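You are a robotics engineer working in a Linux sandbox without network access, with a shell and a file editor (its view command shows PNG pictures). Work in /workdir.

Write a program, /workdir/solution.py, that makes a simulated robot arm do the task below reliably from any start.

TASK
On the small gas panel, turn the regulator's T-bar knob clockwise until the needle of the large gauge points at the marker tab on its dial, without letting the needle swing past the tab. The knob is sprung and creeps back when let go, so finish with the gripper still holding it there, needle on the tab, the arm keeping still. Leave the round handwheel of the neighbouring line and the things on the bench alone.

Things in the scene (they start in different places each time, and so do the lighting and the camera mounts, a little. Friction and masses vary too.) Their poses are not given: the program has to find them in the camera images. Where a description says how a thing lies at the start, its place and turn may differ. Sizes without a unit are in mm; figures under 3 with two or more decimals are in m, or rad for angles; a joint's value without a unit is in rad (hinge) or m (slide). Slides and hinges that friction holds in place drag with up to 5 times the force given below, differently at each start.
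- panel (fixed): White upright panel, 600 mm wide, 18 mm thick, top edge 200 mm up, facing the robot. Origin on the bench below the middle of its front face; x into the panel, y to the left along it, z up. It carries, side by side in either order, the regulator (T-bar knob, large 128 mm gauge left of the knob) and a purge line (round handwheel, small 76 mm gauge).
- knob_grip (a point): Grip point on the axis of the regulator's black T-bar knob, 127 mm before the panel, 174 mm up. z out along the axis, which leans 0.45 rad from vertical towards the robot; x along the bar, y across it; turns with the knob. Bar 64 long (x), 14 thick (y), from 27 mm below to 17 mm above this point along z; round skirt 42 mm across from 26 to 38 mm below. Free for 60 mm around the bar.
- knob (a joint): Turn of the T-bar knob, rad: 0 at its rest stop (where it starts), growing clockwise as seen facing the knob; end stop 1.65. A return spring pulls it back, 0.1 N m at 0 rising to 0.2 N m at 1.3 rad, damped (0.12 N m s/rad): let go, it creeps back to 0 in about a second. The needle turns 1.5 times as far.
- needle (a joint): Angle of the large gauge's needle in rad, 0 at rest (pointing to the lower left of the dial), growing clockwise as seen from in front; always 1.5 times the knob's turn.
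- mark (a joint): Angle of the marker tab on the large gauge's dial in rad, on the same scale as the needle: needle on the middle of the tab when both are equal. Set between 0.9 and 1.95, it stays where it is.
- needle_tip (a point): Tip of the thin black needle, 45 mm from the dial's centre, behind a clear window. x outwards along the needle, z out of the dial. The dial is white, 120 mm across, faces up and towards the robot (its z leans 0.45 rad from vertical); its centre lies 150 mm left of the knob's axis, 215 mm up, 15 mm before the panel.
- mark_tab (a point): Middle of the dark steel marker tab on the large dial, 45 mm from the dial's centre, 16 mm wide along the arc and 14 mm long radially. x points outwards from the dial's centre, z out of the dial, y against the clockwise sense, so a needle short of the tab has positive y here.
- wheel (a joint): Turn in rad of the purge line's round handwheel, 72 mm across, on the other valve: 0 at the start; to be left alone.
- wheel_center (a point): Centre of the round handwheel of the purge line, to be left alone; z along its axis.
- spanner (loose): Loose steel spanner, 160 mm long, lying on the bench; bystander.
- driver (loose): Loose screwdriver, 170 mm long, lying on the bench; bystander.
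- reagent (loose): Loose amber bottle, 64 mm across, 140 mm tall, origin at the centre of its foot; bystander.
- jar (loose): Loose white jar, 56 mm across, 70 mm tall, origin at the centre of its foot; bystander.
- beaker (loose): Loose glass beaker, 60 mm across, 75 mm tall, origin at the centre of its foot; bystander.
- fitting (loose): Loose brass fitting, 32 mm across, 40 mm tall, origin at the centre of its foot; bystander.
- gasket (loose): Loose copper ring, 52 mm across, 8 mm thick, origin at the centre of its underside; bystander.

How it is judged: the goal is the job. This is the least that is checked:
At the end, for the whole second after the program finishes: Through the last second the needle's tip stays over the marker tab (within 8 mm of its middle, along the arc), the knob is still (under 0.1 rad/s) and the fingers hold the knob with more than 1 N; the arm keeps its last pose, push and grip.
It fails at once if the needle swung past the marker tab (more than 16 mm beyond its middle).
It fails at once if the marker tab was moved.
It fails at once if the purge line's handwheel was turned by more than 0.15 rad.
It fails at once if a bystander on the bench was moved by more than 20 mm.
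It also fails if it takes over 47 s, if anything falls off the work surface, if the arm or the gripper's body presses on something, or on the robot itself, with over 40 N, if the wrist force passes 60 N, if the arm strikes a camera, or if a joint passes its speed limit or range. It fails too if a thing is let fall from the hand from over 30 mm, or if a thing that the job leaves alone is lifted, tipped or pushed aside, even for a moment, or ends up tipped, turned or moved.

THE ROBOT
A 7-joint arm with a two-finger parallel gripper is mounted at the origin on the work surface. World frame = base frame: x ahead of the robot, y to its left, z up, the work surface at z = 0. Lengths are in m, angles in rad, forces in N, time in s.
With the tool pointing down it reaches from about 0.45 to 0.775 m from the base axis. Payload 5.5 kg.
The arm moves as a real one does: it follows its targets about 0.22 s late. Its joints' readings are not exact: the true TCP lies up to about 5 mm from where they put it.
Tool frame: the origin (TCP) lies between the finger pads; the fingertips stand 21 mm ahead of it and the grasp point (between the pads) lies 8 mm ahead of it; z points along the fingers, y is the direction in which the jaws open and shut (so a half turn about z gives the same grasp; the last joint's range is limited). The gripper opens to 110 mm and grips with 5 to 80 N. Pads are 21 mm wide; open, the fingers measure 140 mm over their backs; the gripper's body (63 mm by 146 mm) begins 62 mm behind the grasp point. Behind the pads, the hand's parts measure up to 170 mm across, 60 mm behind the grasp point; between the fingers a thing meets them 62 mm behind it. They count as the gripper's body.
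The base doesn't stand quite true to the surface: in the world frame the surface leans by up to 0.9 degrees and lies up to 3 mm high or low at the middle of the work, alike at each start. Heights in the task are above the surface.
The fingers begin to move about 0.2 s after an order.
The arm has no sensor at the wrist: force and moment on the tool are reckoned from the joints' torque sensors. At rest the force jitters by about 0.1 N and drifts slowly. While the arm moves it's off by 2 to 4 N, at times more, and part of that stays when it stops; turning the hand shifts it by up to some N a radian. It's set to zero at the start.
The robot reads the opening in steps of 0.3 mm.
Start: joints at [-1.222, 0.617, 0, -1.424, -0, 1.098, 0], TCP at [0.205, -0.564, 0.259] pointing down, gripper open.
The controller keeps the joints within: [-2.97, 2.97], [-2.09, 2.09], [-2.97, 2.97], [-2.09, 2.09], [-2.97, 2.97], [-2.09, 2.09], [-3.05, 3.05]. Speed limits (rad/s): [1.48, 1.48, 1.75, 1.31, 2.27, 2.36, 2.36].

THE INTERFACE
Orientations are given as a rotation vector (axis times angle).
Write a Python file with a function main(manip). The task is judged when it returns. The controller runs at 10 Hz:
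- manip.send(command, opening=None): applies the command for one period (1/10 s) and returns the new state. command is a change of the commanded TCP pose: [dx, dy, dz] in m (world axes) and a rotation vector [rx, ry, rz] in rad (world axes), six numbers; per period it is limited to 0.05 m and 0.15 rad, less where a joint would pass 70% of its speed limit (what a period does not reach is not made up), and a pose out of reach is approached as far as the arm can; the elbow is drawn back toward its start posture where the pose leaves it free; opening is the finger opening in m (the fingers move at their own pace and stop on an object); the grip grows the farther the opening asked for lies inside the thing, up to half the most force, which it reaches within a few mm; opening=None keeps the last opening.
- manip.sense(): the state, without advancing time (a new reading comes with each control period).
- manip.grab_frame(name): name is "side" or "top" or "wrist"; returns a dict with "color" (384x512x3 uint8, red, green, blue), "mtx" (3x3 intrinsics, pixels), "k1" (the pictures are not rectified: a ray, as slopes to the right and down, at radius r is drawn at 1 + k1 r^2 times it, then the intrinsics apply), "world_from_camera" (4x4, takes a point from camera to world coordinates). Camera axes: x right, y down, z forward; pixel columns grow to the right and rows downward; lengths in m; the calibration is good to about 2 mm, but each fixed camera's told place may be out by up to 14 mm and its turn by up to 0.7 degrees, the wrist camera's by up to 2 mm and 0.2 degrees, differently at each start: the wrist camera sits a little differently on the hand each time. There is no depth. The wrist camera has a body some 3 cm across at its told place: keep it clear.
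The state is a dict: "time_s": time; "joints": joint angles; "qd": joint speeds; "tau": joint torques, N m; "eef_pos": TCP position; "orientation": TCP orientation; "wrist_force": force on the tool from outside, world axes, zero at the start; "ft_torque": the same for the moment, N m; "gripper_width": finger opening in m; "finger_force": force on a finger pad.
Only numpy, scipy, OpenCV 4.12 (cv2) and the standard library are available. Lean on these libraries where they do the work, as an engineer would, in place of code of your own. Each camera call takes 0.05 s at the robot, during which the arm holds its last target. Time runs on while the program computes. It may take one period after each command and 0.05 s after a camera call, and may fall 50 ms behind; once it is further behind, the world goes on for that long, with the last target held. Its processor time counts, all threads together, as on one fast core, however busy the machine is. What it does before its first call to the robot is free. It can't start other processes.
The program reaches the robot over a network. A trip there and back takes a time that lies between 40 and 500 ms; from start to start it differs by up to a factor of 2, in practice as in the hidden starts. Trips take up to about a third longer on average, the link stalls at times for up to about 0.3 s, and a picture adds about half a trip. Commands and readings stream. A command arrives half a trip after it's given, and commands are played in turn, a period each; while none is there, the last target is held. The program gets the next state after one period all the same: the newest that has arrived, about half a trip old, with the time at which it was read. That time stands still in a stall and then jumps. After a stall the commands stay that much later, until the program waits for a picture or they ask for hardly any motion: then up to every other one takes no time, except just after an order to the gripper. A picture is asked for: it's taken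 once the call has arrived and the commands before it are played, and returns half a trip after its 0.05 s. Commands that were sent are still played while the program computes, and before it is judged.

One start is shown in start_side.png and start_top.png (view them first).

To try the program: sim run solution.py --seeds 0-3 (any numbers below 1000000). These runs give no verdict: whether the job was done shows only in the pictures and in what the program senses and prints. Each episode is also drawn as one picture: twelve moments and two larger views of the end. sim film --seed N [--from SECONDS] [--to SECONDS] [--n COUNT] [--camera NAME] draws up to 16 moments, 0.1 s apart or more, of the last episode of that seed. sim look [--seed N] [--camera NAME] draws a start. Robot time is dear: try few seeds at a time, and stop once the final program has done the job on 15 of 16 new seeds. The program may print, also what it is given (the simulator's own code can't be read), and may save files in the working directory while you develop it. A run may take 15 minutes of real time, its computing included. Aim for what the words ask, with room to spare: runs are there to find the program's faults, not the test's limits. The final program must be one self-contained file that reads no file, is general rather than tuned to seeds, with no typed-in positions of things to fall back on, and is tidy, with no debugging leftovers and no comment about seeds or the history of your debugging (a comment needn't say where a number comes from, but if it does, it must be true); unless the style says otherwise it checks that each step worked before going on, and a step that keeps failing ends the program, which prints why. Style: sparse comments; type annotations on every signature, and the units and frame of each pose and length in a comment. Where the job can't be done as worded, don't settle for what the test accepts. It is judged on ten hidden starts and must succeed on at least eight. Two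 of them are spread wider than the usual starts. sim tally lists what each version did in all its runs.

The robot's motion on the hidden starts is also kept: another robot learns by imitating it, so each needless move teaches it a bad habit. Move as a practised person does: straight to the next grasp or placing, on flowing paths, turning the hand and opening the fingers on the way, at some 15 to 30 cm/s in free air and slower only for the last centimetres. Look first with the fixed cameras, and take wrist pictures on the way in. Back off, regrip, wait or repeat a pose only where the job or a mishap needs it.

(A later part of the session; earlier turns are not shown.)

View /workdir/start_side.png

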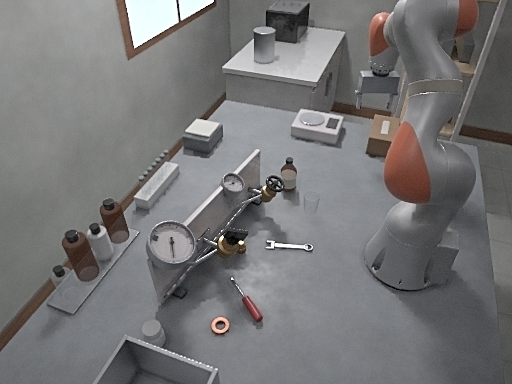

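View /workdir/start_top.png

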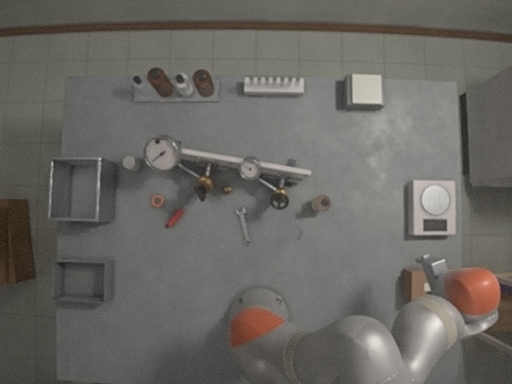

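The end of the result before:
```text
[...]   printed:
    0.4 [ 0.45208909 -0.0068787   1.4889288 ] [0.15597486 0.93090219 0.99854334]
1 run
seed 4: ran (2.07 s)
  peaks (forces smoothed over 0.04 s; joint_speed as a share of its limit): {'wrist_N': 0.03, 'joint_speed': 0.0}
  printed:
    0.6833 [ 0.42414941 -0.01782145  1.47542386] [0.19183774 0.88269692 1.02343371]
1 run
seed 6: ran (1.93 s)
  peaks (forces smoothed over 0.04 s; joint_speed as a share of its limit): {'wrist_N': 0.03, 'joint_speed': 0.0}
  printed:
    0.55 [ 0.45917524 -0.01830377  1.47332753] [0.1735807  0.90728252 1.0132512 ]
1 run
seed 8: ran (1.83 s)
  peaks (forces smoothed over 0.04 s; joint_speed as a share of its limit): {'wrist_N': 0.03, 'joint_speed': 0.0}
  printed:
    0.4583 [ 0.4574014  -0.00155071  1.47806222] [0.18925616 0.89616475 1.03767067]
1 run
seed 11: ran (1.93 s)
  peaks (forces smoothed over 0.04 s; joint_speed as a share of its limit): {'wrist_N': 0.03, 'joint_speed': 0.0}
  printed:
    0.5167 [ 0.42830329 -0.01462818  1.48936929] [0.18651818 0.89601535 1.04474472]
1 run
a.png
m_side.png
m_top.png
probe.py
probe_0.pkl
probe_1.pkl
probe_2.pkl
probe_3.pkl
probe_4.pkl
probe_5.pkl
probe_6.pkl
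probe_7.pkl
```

```bash
cd /workdir; cat > dev/base.py <<'E'
import numpy as np, cv2
from scipy.spatial.transform import Rotation as Rot
LEAN=.45
def axes(yaw):  # columns: right, up-the-face, out
    c,s=np.cos(LEAN),np.sin(LEAN)
    return Rot.from_euler('z',yaw).as_matrix()@np.array([[0,c,-s],[-1,0,0],[0,s,c]])
def knob_of(dial,yaw): return dial+Rot.from_euler('z',yaw).apply([-.112,-.150,-.041])
class View:
    def __init__(s,f):
        s.K=f['mtx'];s.k1=f['k1'];s.T=f['world_from_camera'];s.rgb=f['color'].astype(np.float32)
        s.gray=s.rgb.mean(2); s.brass=np.clip((np.minimum(s.rgb[...,0],1.3*s.rgb[...,1])-s.rgb[...,2])/(s.gray+20),0,1)
    def project(s,P):
        c=(P-s.T[:3,3])@s.T[:3,:3]; x=c[...,:2]/c[...,2:]
        x=x*(1+s.k1*(x*x).sum(-1,keepdims=True))
        return x*[s.K[0,0],s.K[1,1]]+s.K[:2,2]
    def sample(s,im,P):
        u=s.project(P).astype(np.float32); sh=u.shape[:-1]
        return cv2.remap(im,u.reshape(-1,sh[-1],2),None,cv2.INTER_LINEAR,borderMode=cv2.BORDER_REPLICATE).reshape(sh+im.shape[2:])
def coarse(v):
    st=.004; xs=np.arange(.25,1.05,st); ys=np.arange(-.7,.7,st)
    X,Y=np.meshgrid(xs,ys,indexing='ij'); B=v.sample(v.gray,np.stack([X,Y,X*0+.215],-1))
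    g=np.arange(-20,21)*st; r=np.hypot(*np.meshgrid(g/.9,g,indexing='ij'))
    t=np.clip((.06-r)/.004+.5,0,1).astype(np.float32)
    M=cv2.matchTemplate(B,t,cv2.TM_CCOEFF_NORMED)
    pk=np.argwhere((M==cv2.dilate(M,np.ones((15,15))))&(M>.3)); pk=pk[np.argsort(-M[tuple(pk.T)])][:6]
    res=[]
    br=cv2.GaussianBlur(v.brass,(0,0),2)
    for i,j in pk:
        d=np.array([xs[i+20],ys[j+20],.215]); yaws=np.arange(-.8,.8,.01)
        P=np.array([knob_of(d,y)-.07*axes(y)[:,2] for y in yaws])
        b=v.sample(cv2.GaussianBlur(v.brass,(0,0),4),P); k=b.argmax()
        res.append((M[i,j]*b[k],M[i,j],b[k],d,yaws[k]))
    return sorted(res,key=lambda r:-r[0])
E
cat > dev/t1.py <<'E'
import pickle,sys; sys.path.insert(0,'dev')
from base import *
np.set_printoptions(precision=3,suppress=True)
rows=[]
for k in range(8):
    d=pickle.load(open(f'dev/probe_{k}.pkl','rb')); v=View(d['top']); r=coarse(v)
    print(k,[np.round(x[:3],2) for x in r[:3]],r[0][3],round(r[0][4],3),knob_of(r[0][3],r[0][4]))
    D,y=r[0][3:]; A=axes(y); g=np.linspace(-.1,.1,240); U,V=np.meshgrid(g,-g)
    col=[]
    for c in (D,knob_of(D,y)+.017*A[:,2]):
      for w in (v,View(d['side'])):
        col.append(w.sample(w.rgb,c+U[...,None]*A[:,0]+V[...,None]*A[:,1]))
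    rows.append(np.vstack(col))
cv2.imwrite('dev/a.png',np.hstack(rows)[...,::-1].astype(np.uint8))
E
python3 dev/t1.py
```

View /workdir/dev/a.png

```text
0 [array([0.25, 0.76, 0.33], dtype=float32), array([0.01, 0.54, 0.02], dtype=float32), array([0.01, 0.61, 0.01], dtype=float32)] [0.706 0.284 0.215] -0.13 [0.575 0.15  0.174]
1 [array([0.24, 0.81, 0.3 ], dtype=float32), array([0.14, 0.52, 0.27], dtype=float32), array([0.08, 0.59, 0.14], dtype=float32)] [0.674 0.032 0.215] 0.24 [ 0.601 -0.14   0.174]
2 [array([0.29, 0.83, 0.35], dtype=float32), array([0.06, 0.54, 0.11], dtype=float32), array([0.02, 0.45, 0.04], dtype=float32)] [0.686 0.04  0.215] -0.08 [ 0.562 -0.101  0.174]
3 [array([0.17, 0.66, 0.26], dtype=float32), array([0.03, 0.47, 0.07], dtype=float32), array([0.02, 0.59, 0.04], dtype=float32)] [ 0.678 -0.024  0.215] 0.15 [ 0.59  -0.189  0.174]
4 [array([0.24, 0.78, 0.3 ], dtype=float32), array([0.04, 0.53, 0.08], dtype=float32), array([0.02, 0.56, 0.04], dtype=float32)] [0.71  0.216 0.215] -0.09 [0.585 0.077 0.174]
5 [array([0.2 , 0.8 , 0.25], dtype=float32), array([0.02, 0.61, 0.03], dtype=float32), array([0.01, 0.56, 0.03], dtype=float32)] [0.614 0.028 0.215] 0.02 [ 0.505 -0.124  0.174]
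6 [array([0.31, 0.87, 0.35], dtype=float32), array([0.05, 0.52, 0.1 ], dtype=float32), array([0.02, 0.57, 0.03], dtype=float32)] [0.61  0.368 0.215] 0.19 [0.528 0.2   0.174]
7 [array([0.3 , 0.83, 0.36], dtype=float32), array([0.02, 0.83, 0.02], dtype=float32), array([0.02, 0.5 , 0.04], dtype=float32)] [0.602 0.256 0.215] -0.1 [0.476 0.118 0.174]
```

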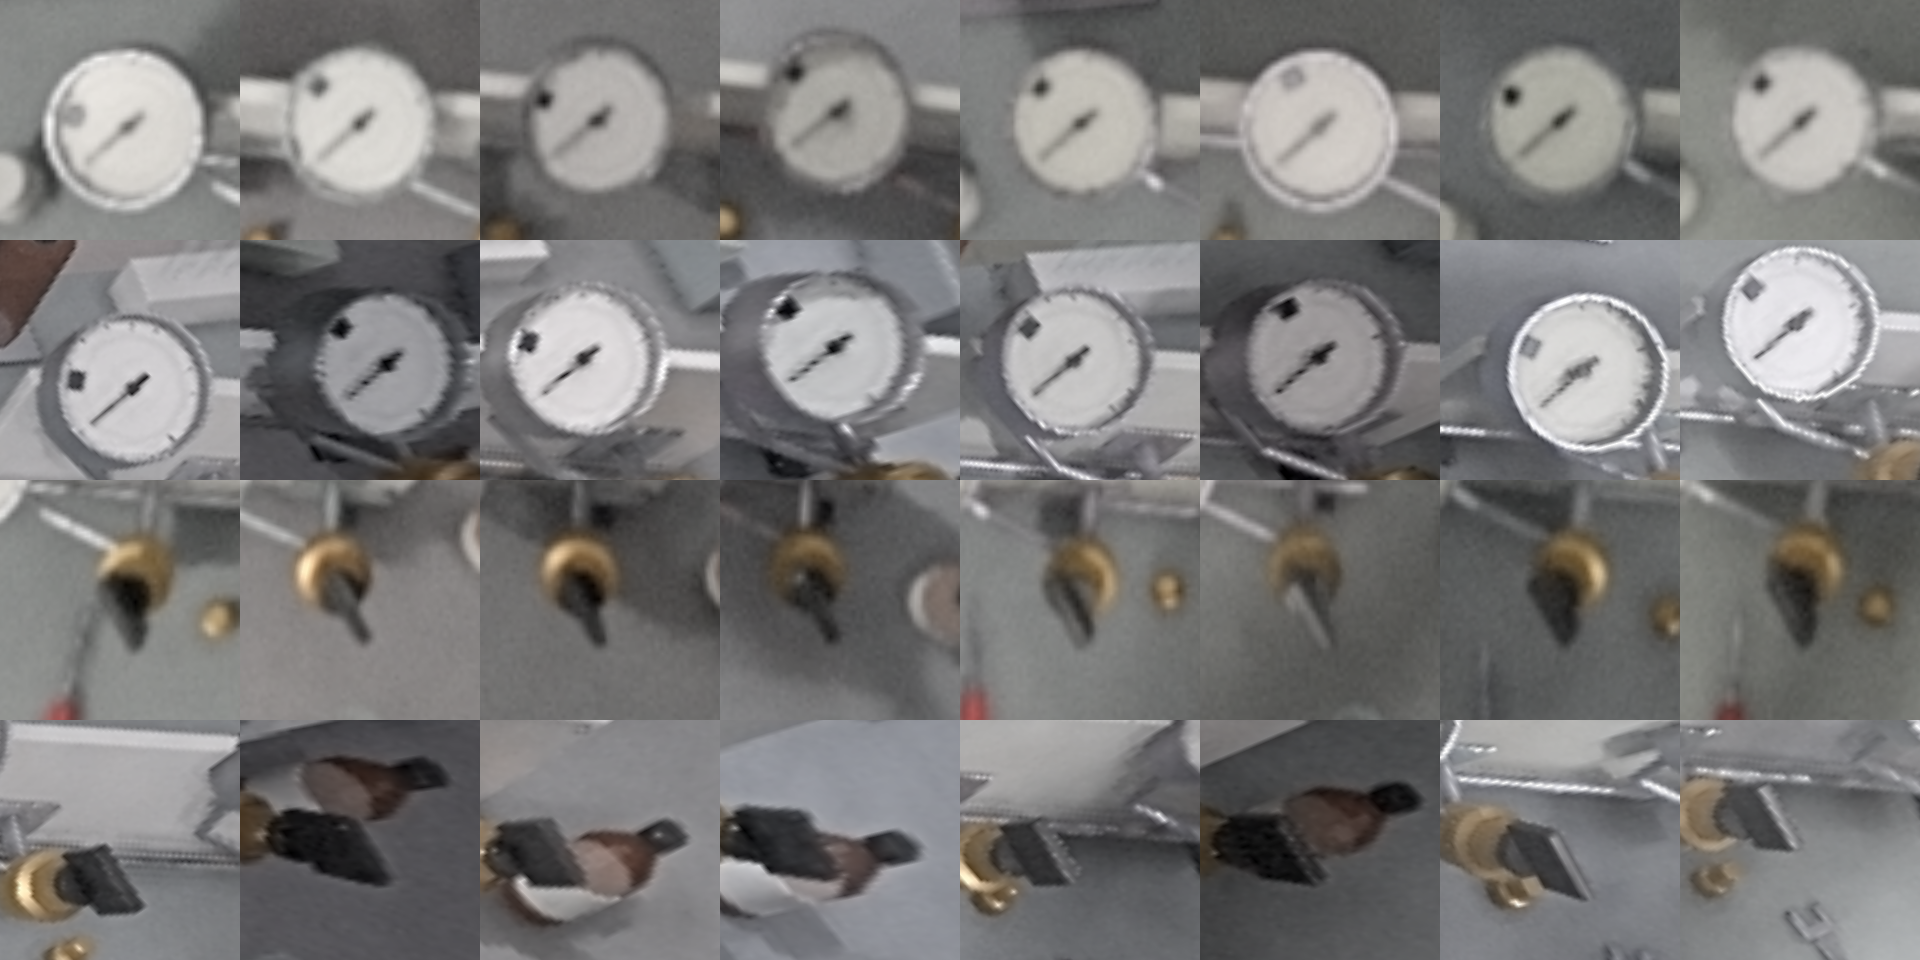

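```bash
cd /workdir; cat dev/base.py > dev/look.py; cat >> dev/look.py <<'E'
import pickle,os
def main(m):
    out={n:m.grab_frame(n) for n in ("top","side")}; log=[]; out['w']=[]
    r=coarse(View(out['top']))[0]; D,yaw=r[3],r[4]; K=knob_of(D,yaw); A=axes(yaw)
    s=m.sense(); cur=[s['eef_pos'].copy(),Rot.from_rotvec(s['orientation'])]
    def step(p,R,o=None):
        s=m.send(np.r_[p-cur[0],(R*cur[1].inv()).as_rotvec()],o); cur[:]=p,R; log.append((p,R.as_rotvec(),s))
    def go(p,R,T,via=None,o=None):
        p0,R0=cur; w=(R*R0.inv()).as_rotvec(); n=int(T*10); via=(p0+p)/2 if via is None else via
        for i in range(1,n+1):
            u=i/n;u=u*u*(3-2*u); step((1-u)**2*p0+2*u*(1-u)*via+u*u*p,Rot.from_rotvec(u*w)*R0,o)
    def tool(a,tilt=0): return Rot.from_matrix(A@np.array([[0,-1,0],[-1,0,0],[0,0,-1.]]))*Rot.from_euler('z',a)*Rot.from_euler('y',tilt)
    R=tool(-.5,.15); z=R.as_matrix()[:,2]
    go(K-.088*z,R,3.8,np.array([.55,-.35,.36]),.06)
    out['w'].append(m.grab_frame('wrist'))
    for i in range(5): step(*cur)
    out['w'].append(m.grab_frame('wrist'))
    R=tool(0,.3); z=R.as_matrix()[:,2]
    go(D-.10*z-.01*A[:,1],R,1.5,o=.11)
    for i in range(3): step(*cur)
    out['w'].append(m.grab_frame('wrist'))
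    R=tool(0,0)*Rot.from_euler('y',.2)*Rot.from_euler('x',.35); z=R.as_matrix()[:,2]
    go(D-.11*z,R,1.2)
    for i in range(3): step(*cur)
    out['w'].append(m.grab_frame('wrist'))
    out['log']=log
    k=len([x for x in os.listdir("/workdir/dev") if x.startswith("look_")])
    pickle.dump(out,open(f"/workdir/dev/look_{k}.pkl","wb"))
E
python3 - <<'E'
import sys; sys.path.insert(0,'/workdir/dev')
from base import *
A=axes(0);B=Rot.from_matrix(A@np.array([[0,-1,0],[-1,0,0],[0,0,-1.]]))
print(B.as_matrix().round(2)); print((B*Rot.from_euler('y',.3)).as_matrix().round(2))
E
```

```text
[[-0.9   0.    0.43]
 [ 0.    1.    0.  ]
 [-0.43  0.   -0.9 ]]
[[-0.99  0.    0.15]
 [ 0.    1.    0.  ]
 [-0.15  0.   -0.99]]
```

```bash
cd /workdir; sim run dev/look.py --seeds 0; sim run dev/look.py --seeds 6; cat > dev/t2.py <<'E'
import pickle,sys; sys.path.insert(0,'dev')
from base import *
np.set_printoptions(precision=3,suppress=True,linewidth=200)
rows=[]
for k in range(2):
    d=pickle.load(open(f'dev/look_{k}.pkl','rb'))
    rows.append(np.hstack([f['color'] for f in d['w']]))
    for p,r,s in d['log'][::3]:
        print(round(s['time_s'],2),(s['eef_pos']-p)*1000,(Rot.from_rotvec(s['orientation'])*Rot.from_rotvec(r).inv()).as_rotvec(),s['joints'],s['wrist_force'].round(1),round(s['gripper_width'],3))
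    print([f['world_from_camera'][:3,3]*1000 for f in d['w']])
cv2.imwrite('dev/a.png',np.vstack(rows)[...,::-1].astype(np.uint8))
E
python3 dev/t2.py
```

View /workdir/dev/a.png

```text
seed 0: ran (10.57 s)
  peaks (forces smoothed over 0.04 s; joint_speed as a share of its limit): {'wrist_N': 0.88, 'joint_speed': 0.61}
seed 0 drawn, picture: /workdir/pics/film_9_0.png
1 run
seed 6: ran (10.99 s)
  peaks (forces smoothed over 0.04 s; joint_speed as a share of its limit): {'wrist_N': 0.92, 'joint_speed': 0.36}
seed 6 drawn, picture: /workdir/pics/film_10_6.png
1 run
0.56 [-1.407 -0.874 -0.412] [ 0.001  0.    -0.003] [-1.222  0.617 -0.    -1.424  0.     1.098  0.   ] [-0.2 -0.1  0.1] 0.111
0.86 [-19.323 -12.452  -5.59 ] [ 0.009  0.004 -0.044] [-1.22   0.615  0.001 -1.426 -0.001  1.097 -0.   ] [ 0.  -0.4  0.2] 0.096
1.16 [-43.985 -31.065 -12.229] [ 0.022  0.01  -0.105] [-1.2    0.601  0.01  -1.44  -0.006  1.091 -0.001] [-0.5 -0.6 -0.6] 0.06
1.43 [-64.301 -52.755 -16.464] [ 0.035  0.016 -0.165] [-1.156  0.569  0.03  -1.471 -0.018  1.077 -0.003] [-1.2  0.1 -0.5] 0.06
1.73 [-72.914 -73.192 -16.132] [ 0.044  0.02  -0.208] [-1.083  0.521  0.063 -1.517 -0.036  1.053 -0.006] [-1.3  0.3 -1.5] 0.06
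2.04 [-70.995 -91.198 -11.904] [ 0.049  0.022 -0.233] [-0.986  0.464  0.104 -1.575 -0.062  1.021 -0.006] [-2.   0.7 -1.9] 0.06
2.36 [ -60.55  -104.086   -5.14 ] [ 0.05   0.023 -0.24 ] [-0.864  0.408  0.151 -1.638 -0.094  0.978 -0.   ] [-3.5 -0.4 -2.3] 0.06
2.64 [ -51.057 -120.553    1.98 ] [ 0.053  0.025 -0.253] [-0.738  0.365  0.193 -1.695 -0.131  0.934  0.017] [-2.7 -0.9 -1.3] 0.06
2.95 [ -35.684 -124.141    9.002] [ 0.05   0.024 -0.239] [-0.582  0.334  0.235 -1.749 -0.184  0.883  0.057] [-3.6 -1.  -0.7] 0.06
3.25 [ -22.003 -121.646   14.186] [ 0.045  0.022 -0.218] [-0.414  0.327  0.266 -1.786 -0.25   0.838  0.119] [-4.6 -2.4 -0.8] 0.06
3.54 [ -11.229 -111.431   16.746] [ 0.038  0.019 -0.188] [-0.241  0.342  0.281 -1.801 -0.323  0.803  0.195] [-6.2 -1.5 -2. ] 0.06
3.87 [ -3.21  -80.958  14.258] [ 0.027  0.013 -0.13 ] [-0.057  0.38   0.279 -1.793 -0.4    0.78   0.278] [-6.3 -3.4 -2.2] 0.06
4.16 [ -0.268 -48.133   9.196] [ 0.016  0.008 -0.075] [ 0.082  0.419  0.262 -1.772 -0.448  0.77   0.329] [-5.9 -2.7 -1.9] 0.06
4.75 [ 0.009 -1.329  0.256] [ 0.     0.    -0.002] [ 0.212  0.454  0.216 -1.746 -0.464  0.762  0.352] [-6.4 -4.4 -2.1] 0.06
5.06 [-0.003 -0.117  0.006] [ 0.  0. -0.] [ 0.23   0.453  0.195 -1.745 -0.452  0.758  0.344] [-6.5 -4.3 -2.5] 0.06
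5.6 [-13.421 -12.862  -5.261] [-0.02  -0.012  0.047] [ 0.259  0.452  0.159 -1.743 -0.428  0.755  0.327] [-7.2 -4.9 -2.7] 0.06
5.92 [-34.139 -33.063 -13.472] [-0.052 -0.031  0.119] [ 0.284  0.48   0.138 -1.678 -0.389  0.796  0.34 ] [-6.4 -4.9 -2.7] 0.109
6.2 [-46.988 -45.976 -18.576] [-0.072 -0.044  0.165] [ 0.316  0.546  0.119 -1.534 -0.324  0.89   0.384] [-5.7 -3.5 -2.4] 0.11
6.5 [-43.307 -42.912 -17.239] [-0.067 -0.041  0.153] [ 0.352  0.646  0.098 -1.318 -0.246  1.026  0.458] [-6.2 -2.7 -1.2] 0.11
6.8 [-22.597 -22.847  -9.124] [-0.036 -0.022  0.081] [ 0.381  0.756  0.077 -1.087 -0.178  1.165  0.539] [-6.4 -1.1 -1.5] 0.11
7.12 [-3.328 -3.562 -1.455] [-0.006 -0.004  0.012] [ 0.398  0.828  0.06  -0.938 -0.136  1.251  0.588] [-5.9 -0.8 -1.2] 0.11
7.71 [-0.509 -5.799 -0.857] [0.053 0.008 0.011] [ 0.407  0.842  0.044 -0.908 -0.12   1.268  0.594] [-5.6 -1.4 -1.6] 0.11
8.01 [ -1.093 -14.256  -2.212] [0.131 0.021 0.026] [ 0.442  0.859  0.015 -0.875 -0.143  1.298  0.618] [-5.3 -1.8 -1.4] 0.11
8.3 [ -1.026 -16.64   -2.831] [0.152 0.025 0.03 ] [ 0.511  0.909 -0.04  -0.791 -0.199  1.376  0.667] [-5.3 -1.9 -1.2] 0.11
8.62 [-0.158 -9.217 -1.706] [0.082 0.014 0.017] [ 0.584  0.989 -0.103 -0.662 -0.263  1.488  0.712] [-5.3 -2.3 -2. ] 0.11
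8.91 [ 0.081 -1.627 -0.439] [0.015 0.003 0.003] [ 0.619  1.04  -0.14  -0.579 -0.291  1.557  0.727] [-5.1 -1.7 -2.2] 0.11
[array([584.818, 206.579, 386.065]), array([583.185, 220.9  , 383.295]), array([748.254, 297.721, 436.206]), array([748.268, 374.465, 434.676])]
0.64 [-1.408 -0.874 -0.415] [ 0.001  0.    -0.003] [-1.222  0.617 -0.    -1.424 -0.     1.098  0.   ] [-0.1  0.2 -0.1] 0.111
0.95 [-19.83 -12.55  -5.76] [ 0.009  0.005 -0.05 ] [-1.22   0.616  0.001 -1.426 -0.     1.098 -0.   ] [-0.5 -0.3 -0.2] 0.106
1.24 [-45.015 -30.065 -12.652] [ 0.023  0.012 -0.119] [-1.204  0.603  0.01  -1.438 -0.005  1.092 -0.004] [-0.5  0.1  1.2] 0.06
1.54 [-74.988 -54.081 -19.918] [ 0.04   0.022 -0.214] [-1.178  0.584  0.024 -1.456 -0.012  1.084 -0.01 ] [-2.  -0.2  0.4] 0.06
1.85 [-85.978 -70.659 -20.461] [ 0.052  0.029 -0.276] [-1.121  0.545  0.054 -1.491 -0.028  1.065 -0.027] [-2.3 -0.4 -0.4] 0.06
2.15 [-84.346 -82.7   -16.31 ] [ 0.061  0.033 -0.32 ] [-1.048  0.501  0.094 -1.529 -0.047  1.041 -0.056] [-1.6  1.2 -0.5] 0.06
2.44 [-74.056 -91.494  -8.913] [ 0.067  0.036 -0.351] [-0.969  0.461  0.137 -1.567 -0.068  1.009 -0.098] [-2.5 -0.7 -0.3] 0.06
2.73 [-56.886 -95.867   0.538] [ 0.069  0.038 -0.365] [-0.89   0.426  0.179 -1.609 -0.088  0.967 -0.156] [-2.1  0.1  0.2] 0.06
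3.04 [-34.779 -92.568  10.14 ] [ 0.066  0.036 -0.35 ] [-0.812  0.392  0.221 -1.662 -0.108  0.91  -0.233] [-2.3  0.  -0.2] 0.06
3.34 [-15.051 -85.763  17.604] [ 0.061  0.033 -0.322] [-0.744  0.361  0.257 -1.726 -0.122  0.843 -0.318] [-2.6 -1.  -0.8] 0.06
3.63 [ -0.181 -75.25   21.668] [ 0.053  0.029 -0.281] [-0.686  0.332  0.285 -1.799 -0.132  0.769 -0.405] [-3.2 -2.  -1. ] 0.06
3.94 [  8.053 -57.025  20.309] [ 0.04   0.022 -0.212] [-0.633  0.305  0.307 -1.879 -0.138  0.689 -0.49 ] [-3.9 -0.3 -2.2] 0.06
4.25 [  8.171 -34.198  13.749] [ 0.024  0.013 -0.127] [-0.592  0.284  0.326 -1.952 -0.145  0.617 -0.557] [-3.4 -1.7 -1.1] 0.06
4.99 [ 0.161 -0.534  0.229] [ 0.     0.    -0.002] [-0.538  0.264  0.327 -2.028 -0.146  0.541 -0.625] [-5.  -3.  -1.3] 0.06
5.28 [ 0.014 -0.052  0.019] [ 0.  0. -0.] [-0.531  0.263  0.32  -2.029 -0.141  0.54  -0.629] [-5.  -3.4 -1.1] 0.06
5.89 [-11.658 -15.072  -5.4  ] [-0.019 -0.015  0.048] [-0.528  0.263  0.317 -2.029 -0.14   0.54  -0.629] [-4.9 -3.7 -1.4] 0.06
6.17 [-34.23  -44.484 -15.899] [-0.054 -0.046  0.141] [-0.495  0.269  0.302 -2.01  -0.144  0.562 -0.585] [-4.8 -3.  -1.4] 0.106
6.52 [-42.589 -56.213 -20.026] [-0.067 -0.058  0.178] [-0.366  0.301  0.255 -1.916 -0.152  0.662 -0.399] [-5.8 -2.4 -1.6] 0.11
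6.83 [-39.395 -52.639 -18.602] [-0.062 -0.054  0.166] [-0.239  0.355  0.217 -1.785 -0.145  0.788 -0.194] [-4.  -1.2 -1.3] 0.11
7.12 [-22.747 -30.846 -10.814] [-0.036 -0.032  0.096] [-0.141  0.414  0.187 -1.653 -0.122  0.902 -0.028] [-4.6 -0.7 -0.1] 0.11
7.42 [-4.222 -5.937 -2.074] [-0.007 -0.006  0.019] [-0.078  0.457  0.161 -1.559 -0.098  0.976  0.071] [-3.2 -0.3  0.5] 0.11
8.05 [ 0.351 -5.93  -0.888] [0.053 0.016 0.011] [-0.051  0.467  0.137 -1.537 -0.082  0.993  0.087] [-3.6 -1.1  0.6] 0.11
8.36 [  0.973 -16.08   -2.487] [0.144 0.045 0.029] [-0.018  0.462  0.117 -1.542 -0.107  0.987  0.118] [-3.7 -1.4  0.2] 0.11
8.66 [  0.956 -19.013  -3.32 ] [0.17  0.055 0.034] [ 0.084  0.454  0.063 -1.557 -0.205  0.975  0.237] [-3.8 -0.5  0. ] 0.11
8.95 [  0.439 -12.199  -2.487] [0.109 0.037 0.021] [ 0.211  0.457 -0.001 -1.567 -0.332  0.98   0.388] [-3.9 -0.2 -0.2] 0.11
9.26 [ 0.02  -2.453 -0.711] [0.023 0.009 0.005] [ 0.308  0.467 -0.052 -1.569 -0.423  0.996  0.497] [-3.4 -1.5 -1.4] 0.11
[array([505.505, -59.732, 386.063]), array([501.991, -52.714, 383.313]), array([653.66 ,  47.862, 436.221]), array([642.191, 123.813, 434.668])]
```

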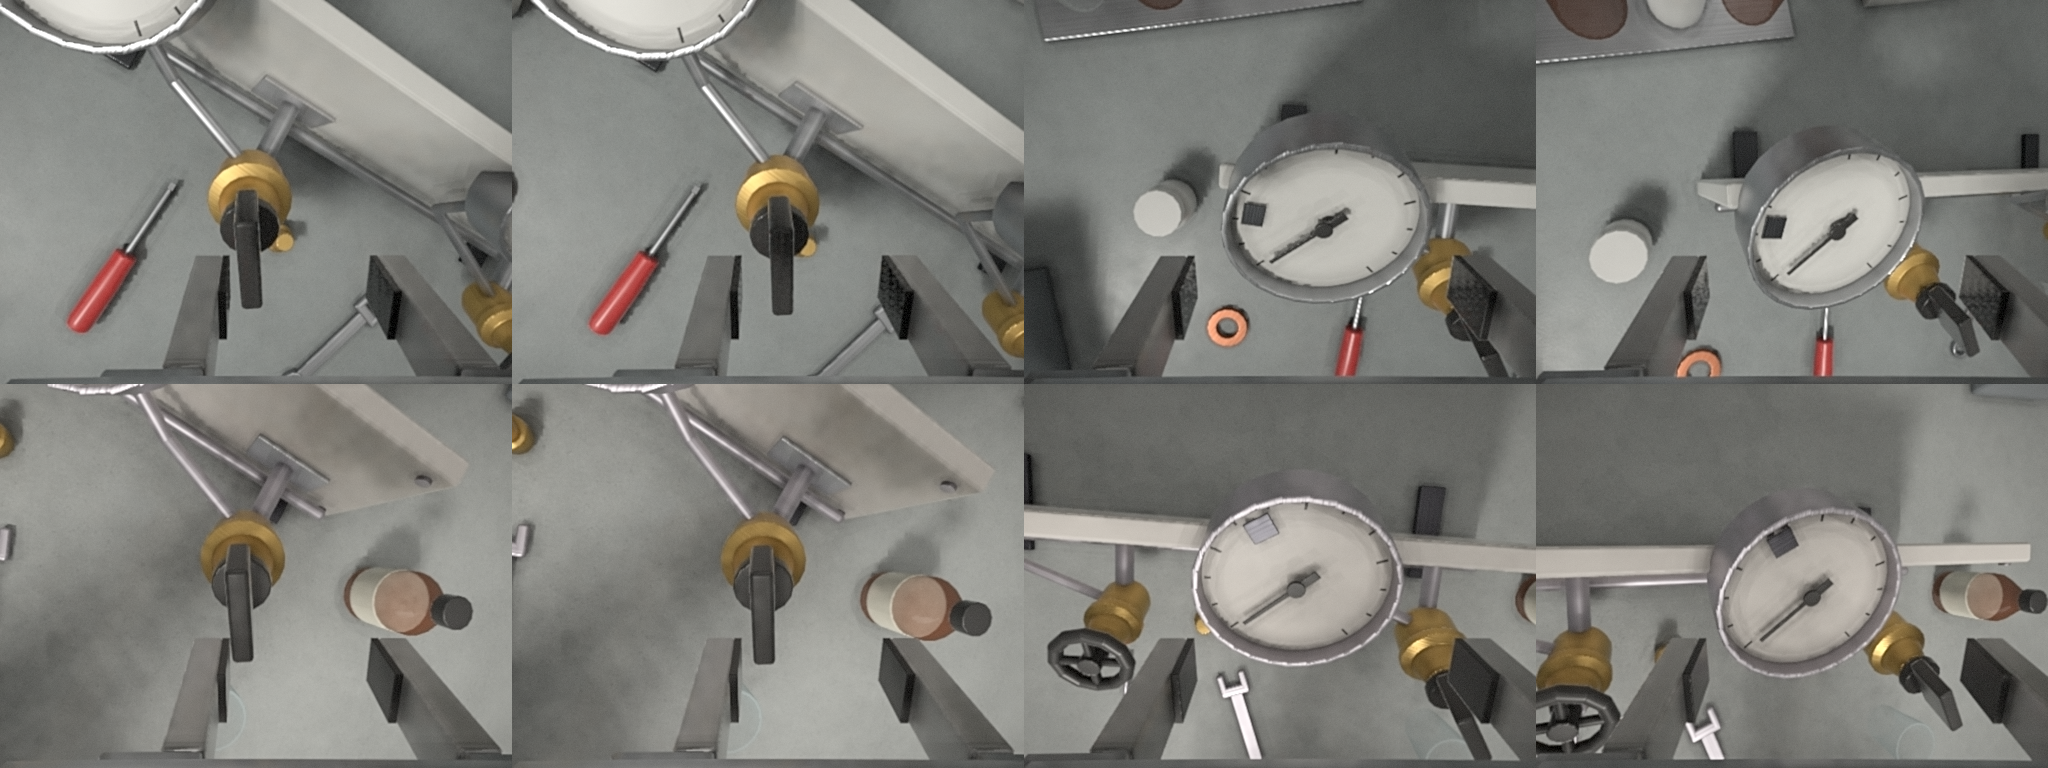

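```bash
cd /workdir; python3 -c "
import pickle,cv2,numpy as np
z=lambda a:cv2.resize(a,None,fx=4,fy=4,interpolation=cv2.INTER_CUBIC)
r=[];q=[]
for k in range(2):
  d=pickle.load(open(f'dev/look_{k}.pkl','rb'))['w']
  r+=[z(d[0]['color'][110:320,185:310]),z(d[1]['color'][110:320,195:320])]
  q+=[z(d[2]['color'][90:310,165:415])]
a=np.vstack([np.hstack(r),np.hstack(q)])
cv2.imwrite('dev/a.png',(255*(a[...,::-1]/255)**.8).astype(np.uint8))
"
```

View /workdir/dev/a.png

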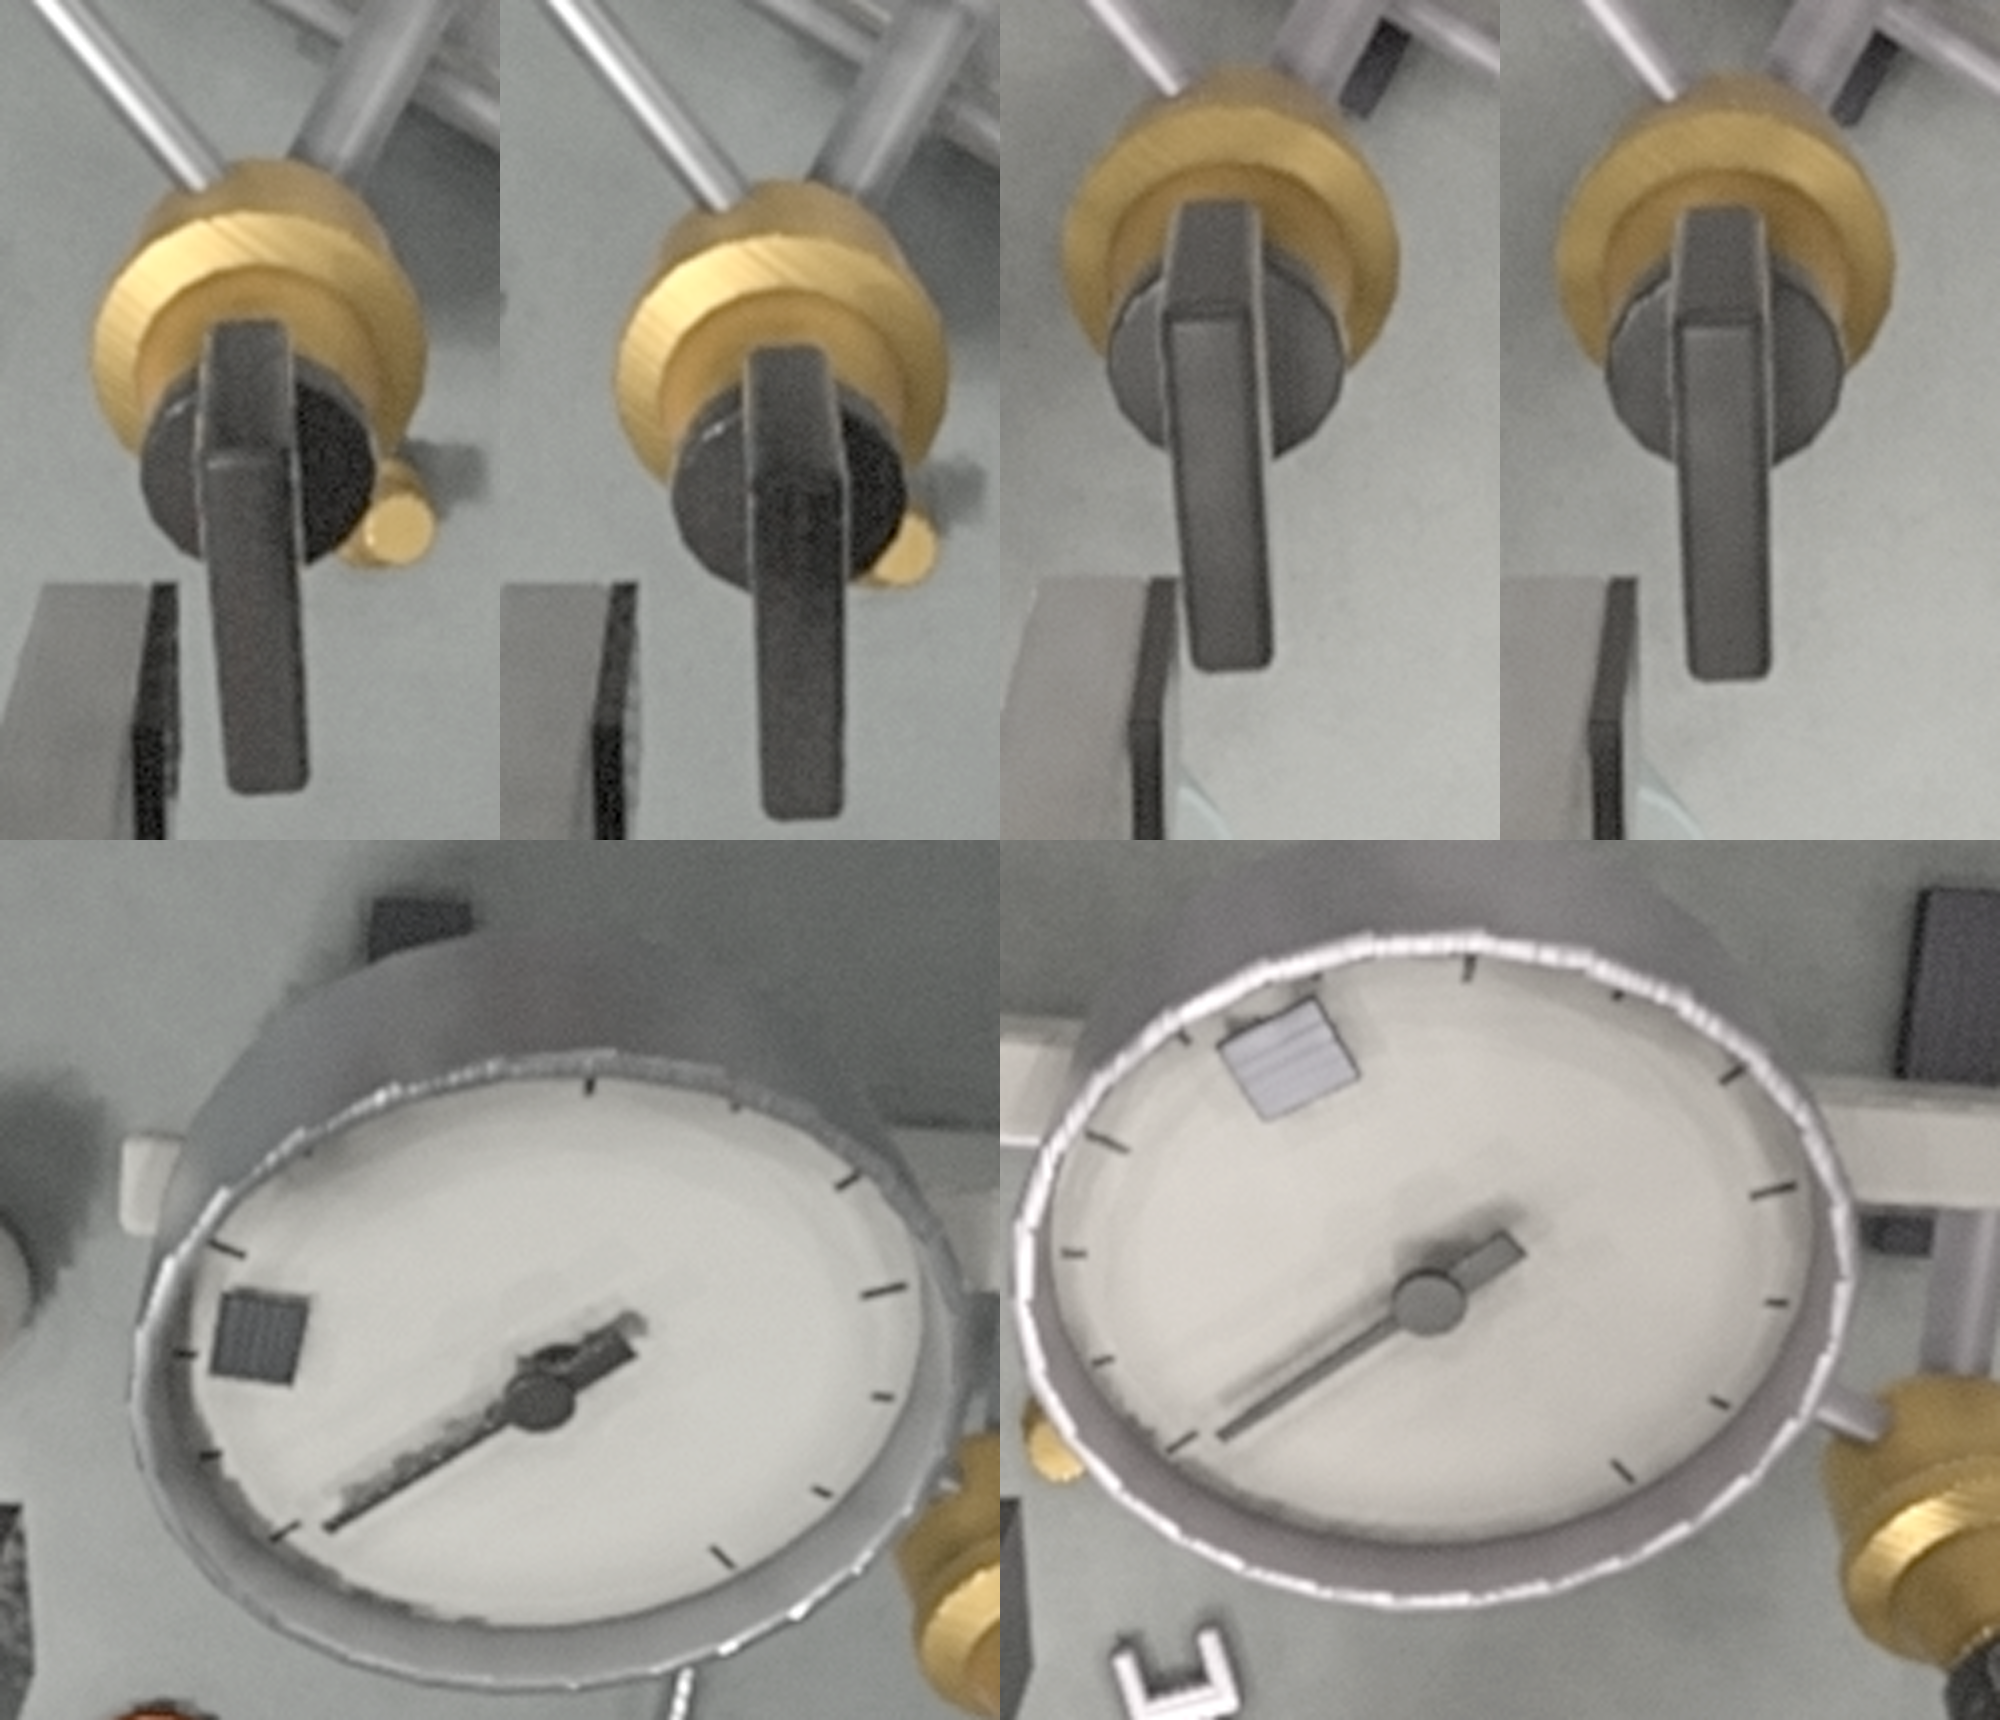

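```bash
cd /workdir; cat > dev/t3.py <<'E'
import pickle,sys; sys.path.insert(0,'dev')
from base import *
from scipy.optimize import least_squares
np.set_printoptions(precision=2,suppress=True,linewidth=200)
pts=[dict(hub=(540,1402),tip=(328,1528),tail=(615,1348),tab=(259,1338),t0=(284,1532),t1=(210,1456),t2=(184,1354),t3=(226,1249),t4=(848,1182),t5=(884,1291),t6=(883,1396),t7=(822,1492),t8=(722,1556)),
 dict(hub=(430,1302),tip=(220,1440),tail=(500,1252),tab=(288,1060),t0=(182,1442),t1=(102,1361),t2=(74,1253),t3=(107,1141),t4=(732,1076),t5=(775,1191),t6=(777,1302),t7=(720,1402),t8=(623,1472))]
for k in range(2):
    d=pickle.load(open(f'dev/look_{k}.pkl','rb')); r=coarse(View(d['top']))[0]; D,yaw=r[3:]; A=axes(yaw)
    a,b=View(d['w'][2]),View(d['w'][3]); X={}
    for n,(u,v) in pts[k].items():
        px=np.array([(u+.5)/4-.5+165,(v-840+.5)/4-.5+90])
        c=least_squares(lambda x:a.project(D+A[:,:2]@x)-px,[0,0]).x; P=D+A[:,:2]@c
        def patch(w,h):
            g=np.arange(-h,h+1)*.0001;U,V=np.meshgrid(g,g); return w.sample(w.gray,P+U[...,None]*A[:,0]+V[...,None]*A[:,1])
        h=100 if n=='tab' else 50
        M=cv2.matchTemplate(patch(b,h+80),patch(a,h),cv2.TM_CCOEFF_NORMED); _,mx,_,loc=cv2.minMaxLoc(M)
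        pb=b.project(P+A[:,:2]@(np.array(loc)-80)*.0001)
        s=least_squares(lambda x:np.r_[a.project(x)-px,b.project(x)-pb],P); X[n]=(s.x-D)@A*1000; print(n,X[n],round(mx,2),s.fun)
    T=np.array([X[f't{i}'] for i in range(9)]); co=np.linalg.lstsq(np.c_[T[:,:2],np.ones(9)],T[:,2],rcond=None)[0]; print('plane',co)
    for n in X:
        e=X[n]-X['hub']; print(n,'h %.1f r %.1f ang %.3f'%(X[n][2]-co@[*X[n][:2],1],np.hypot(*e[:2]),np.arctan2(e[0],e[1])))
E
python3 dev/t3.py
```

```text
hub [ 12.53 -17.15  14.36] 0.78 [-0.03 -0.3   0.09  0.31]
tip [-20.3  -46.78  12.88] 0.99 [-0.03 -0.27  0.08  0.26]
tail [23.4  -8.07 12.24] 0.91 [-0.03 -0.24  0.08  0.26]
tab [-31.03  -9.98   7.8 ] 0.96 [-0.03 -0.22  0.06  0.22]
t0 [-27.99 -54.01   7.  ] 0.97 [-0.03 -0.29  0.09  0.28]
t1 [-39.92 -35.29   7.48] 0.98 [-0.06 -0.47  0.14  0.45]
t2 [-44.44 -20.56  -3.13] 0.86 [-0.28 -2.36  0.64  2.27]
t3 [-35.01   8.99  11.81] 0.74 [ 0.13  1.1  -0.29 -1.1 ]
t4 [54.34 19.07  7.52] 0.9 [-0.03 -0.25  0.07  0.28]
t5 [63.86 -0.55  7.65] 0.98 [-0.02 -0.16  0.05  0.18]
t6 [ 68.18 -21.21   8.16] 0.98 [-0.02 -0.17  0.06  0.18]
t7 [ 62.65 -42.45   8.41] 0.98 [-0.02 -0.18  0.06  0.2 ]
t8 [ 48.47 -58.39   8.2 ] 0.98 [-0.02 -0.22  0.08  0.23]
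plane [0.03 0.01 6.83]
hub h 7.4 r 0.0 ang 0.000
tip h 7.1 r 44.2 ang -2.305
tail h 4.9 r 14.2 ang 0.876
tab h 1.9 r 44.1 ang -1.408
t0 h 1.5 r 54.8 ang -2.309
t1 h 2.1 r 55.5 ang -1.904
t2 h -8.6 r 57.1 ang -1.631
t3 h 5.8 r 54.3 ang -1.068
t4 h -0.9 r 55.3 ang 0.857
t5 h -0.8 r 53.9 ang 1.258
t6 h -0.2 r 55.8 ang 1.644
t7 h 0.4 r 56.1 ang 2.038
t8 h 0.8 r 54.7 ang 2.425
hub [-4.59 -4.04  6.66] 0.75 [ 0.02  0.15 -0.04 -0.15]
tip [-38.3  -34.47   5.27] 0.92 [ 0.02  0.2  -0.06 -0.19]
tail [5.9  3.48 4.34] 0.94 [ 0.07  0.6  -0.17 -0.63]
tab [-25.98  32.66  -1.82] 0.58 [ 0.12  0.97 -0.22 -1.  ]
t0 [-45.56 -40.96  -0.93] 0.97 [ 0.04  0.35 -0.1  -0.33]
t1 [-57.25 -20.73   1.15] 0.94 [ 0.01  0.11 -0.03 -0.1 ]
t2 [-58.85  -0.22   4.39] 0.79 [ 0.6   4.93 -1.24 -4.73]
t3 [-51.91  22.53   4.95] 0.84 [ 0.23  1.83 -0.43 -1.81]
t4 [33.3  38.21 14.4 ] 0.78 [ 0.35  2.76 -0.76 -3.13]
t5 [46.94 12.27  0.37] 0.92 [ 0.05  0.38 -0.11 -0.42]
t6 [50.82 -8.32  1.07] 0.97 [ 0.04  0.37 -0.12 -0.41]
t7 [ 45.15 -29.46   1.11] 0.99 [ 0.04  0.34 -0.11 -0.37]
t8 [ 31.   -46.02   0.79] 0.98 [ 0.03  0.27 -0.09 -0.28]
plane [0.   0.12 4.03]
hub h 3.1 r 0.0 ang 0.000
tip h 5.6 r 45.4 ang -2.305
tail h -0.1 r 12.9 ang 0.948
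tab h -9.8 r 42.5 ang -0.528
t0 h 0.2 r 55.2 ang -2.304
t1 h -0.2 r 55.2 ang -1.878
t2 h 0.5 r 54.4 ang -1.501
t3 h -1.7 r 54.3 ang -1.059
t4 h 5.6 r 56.7 ang 0.731
t5 h -5.3 r 54.0 ang 1.264
t6 h -2.0 r 55.6 ang 1.648
t7 h 0.6 r 55.9 ang 2.043
t8 h 2.3 r 55.0 ang 2.438
```

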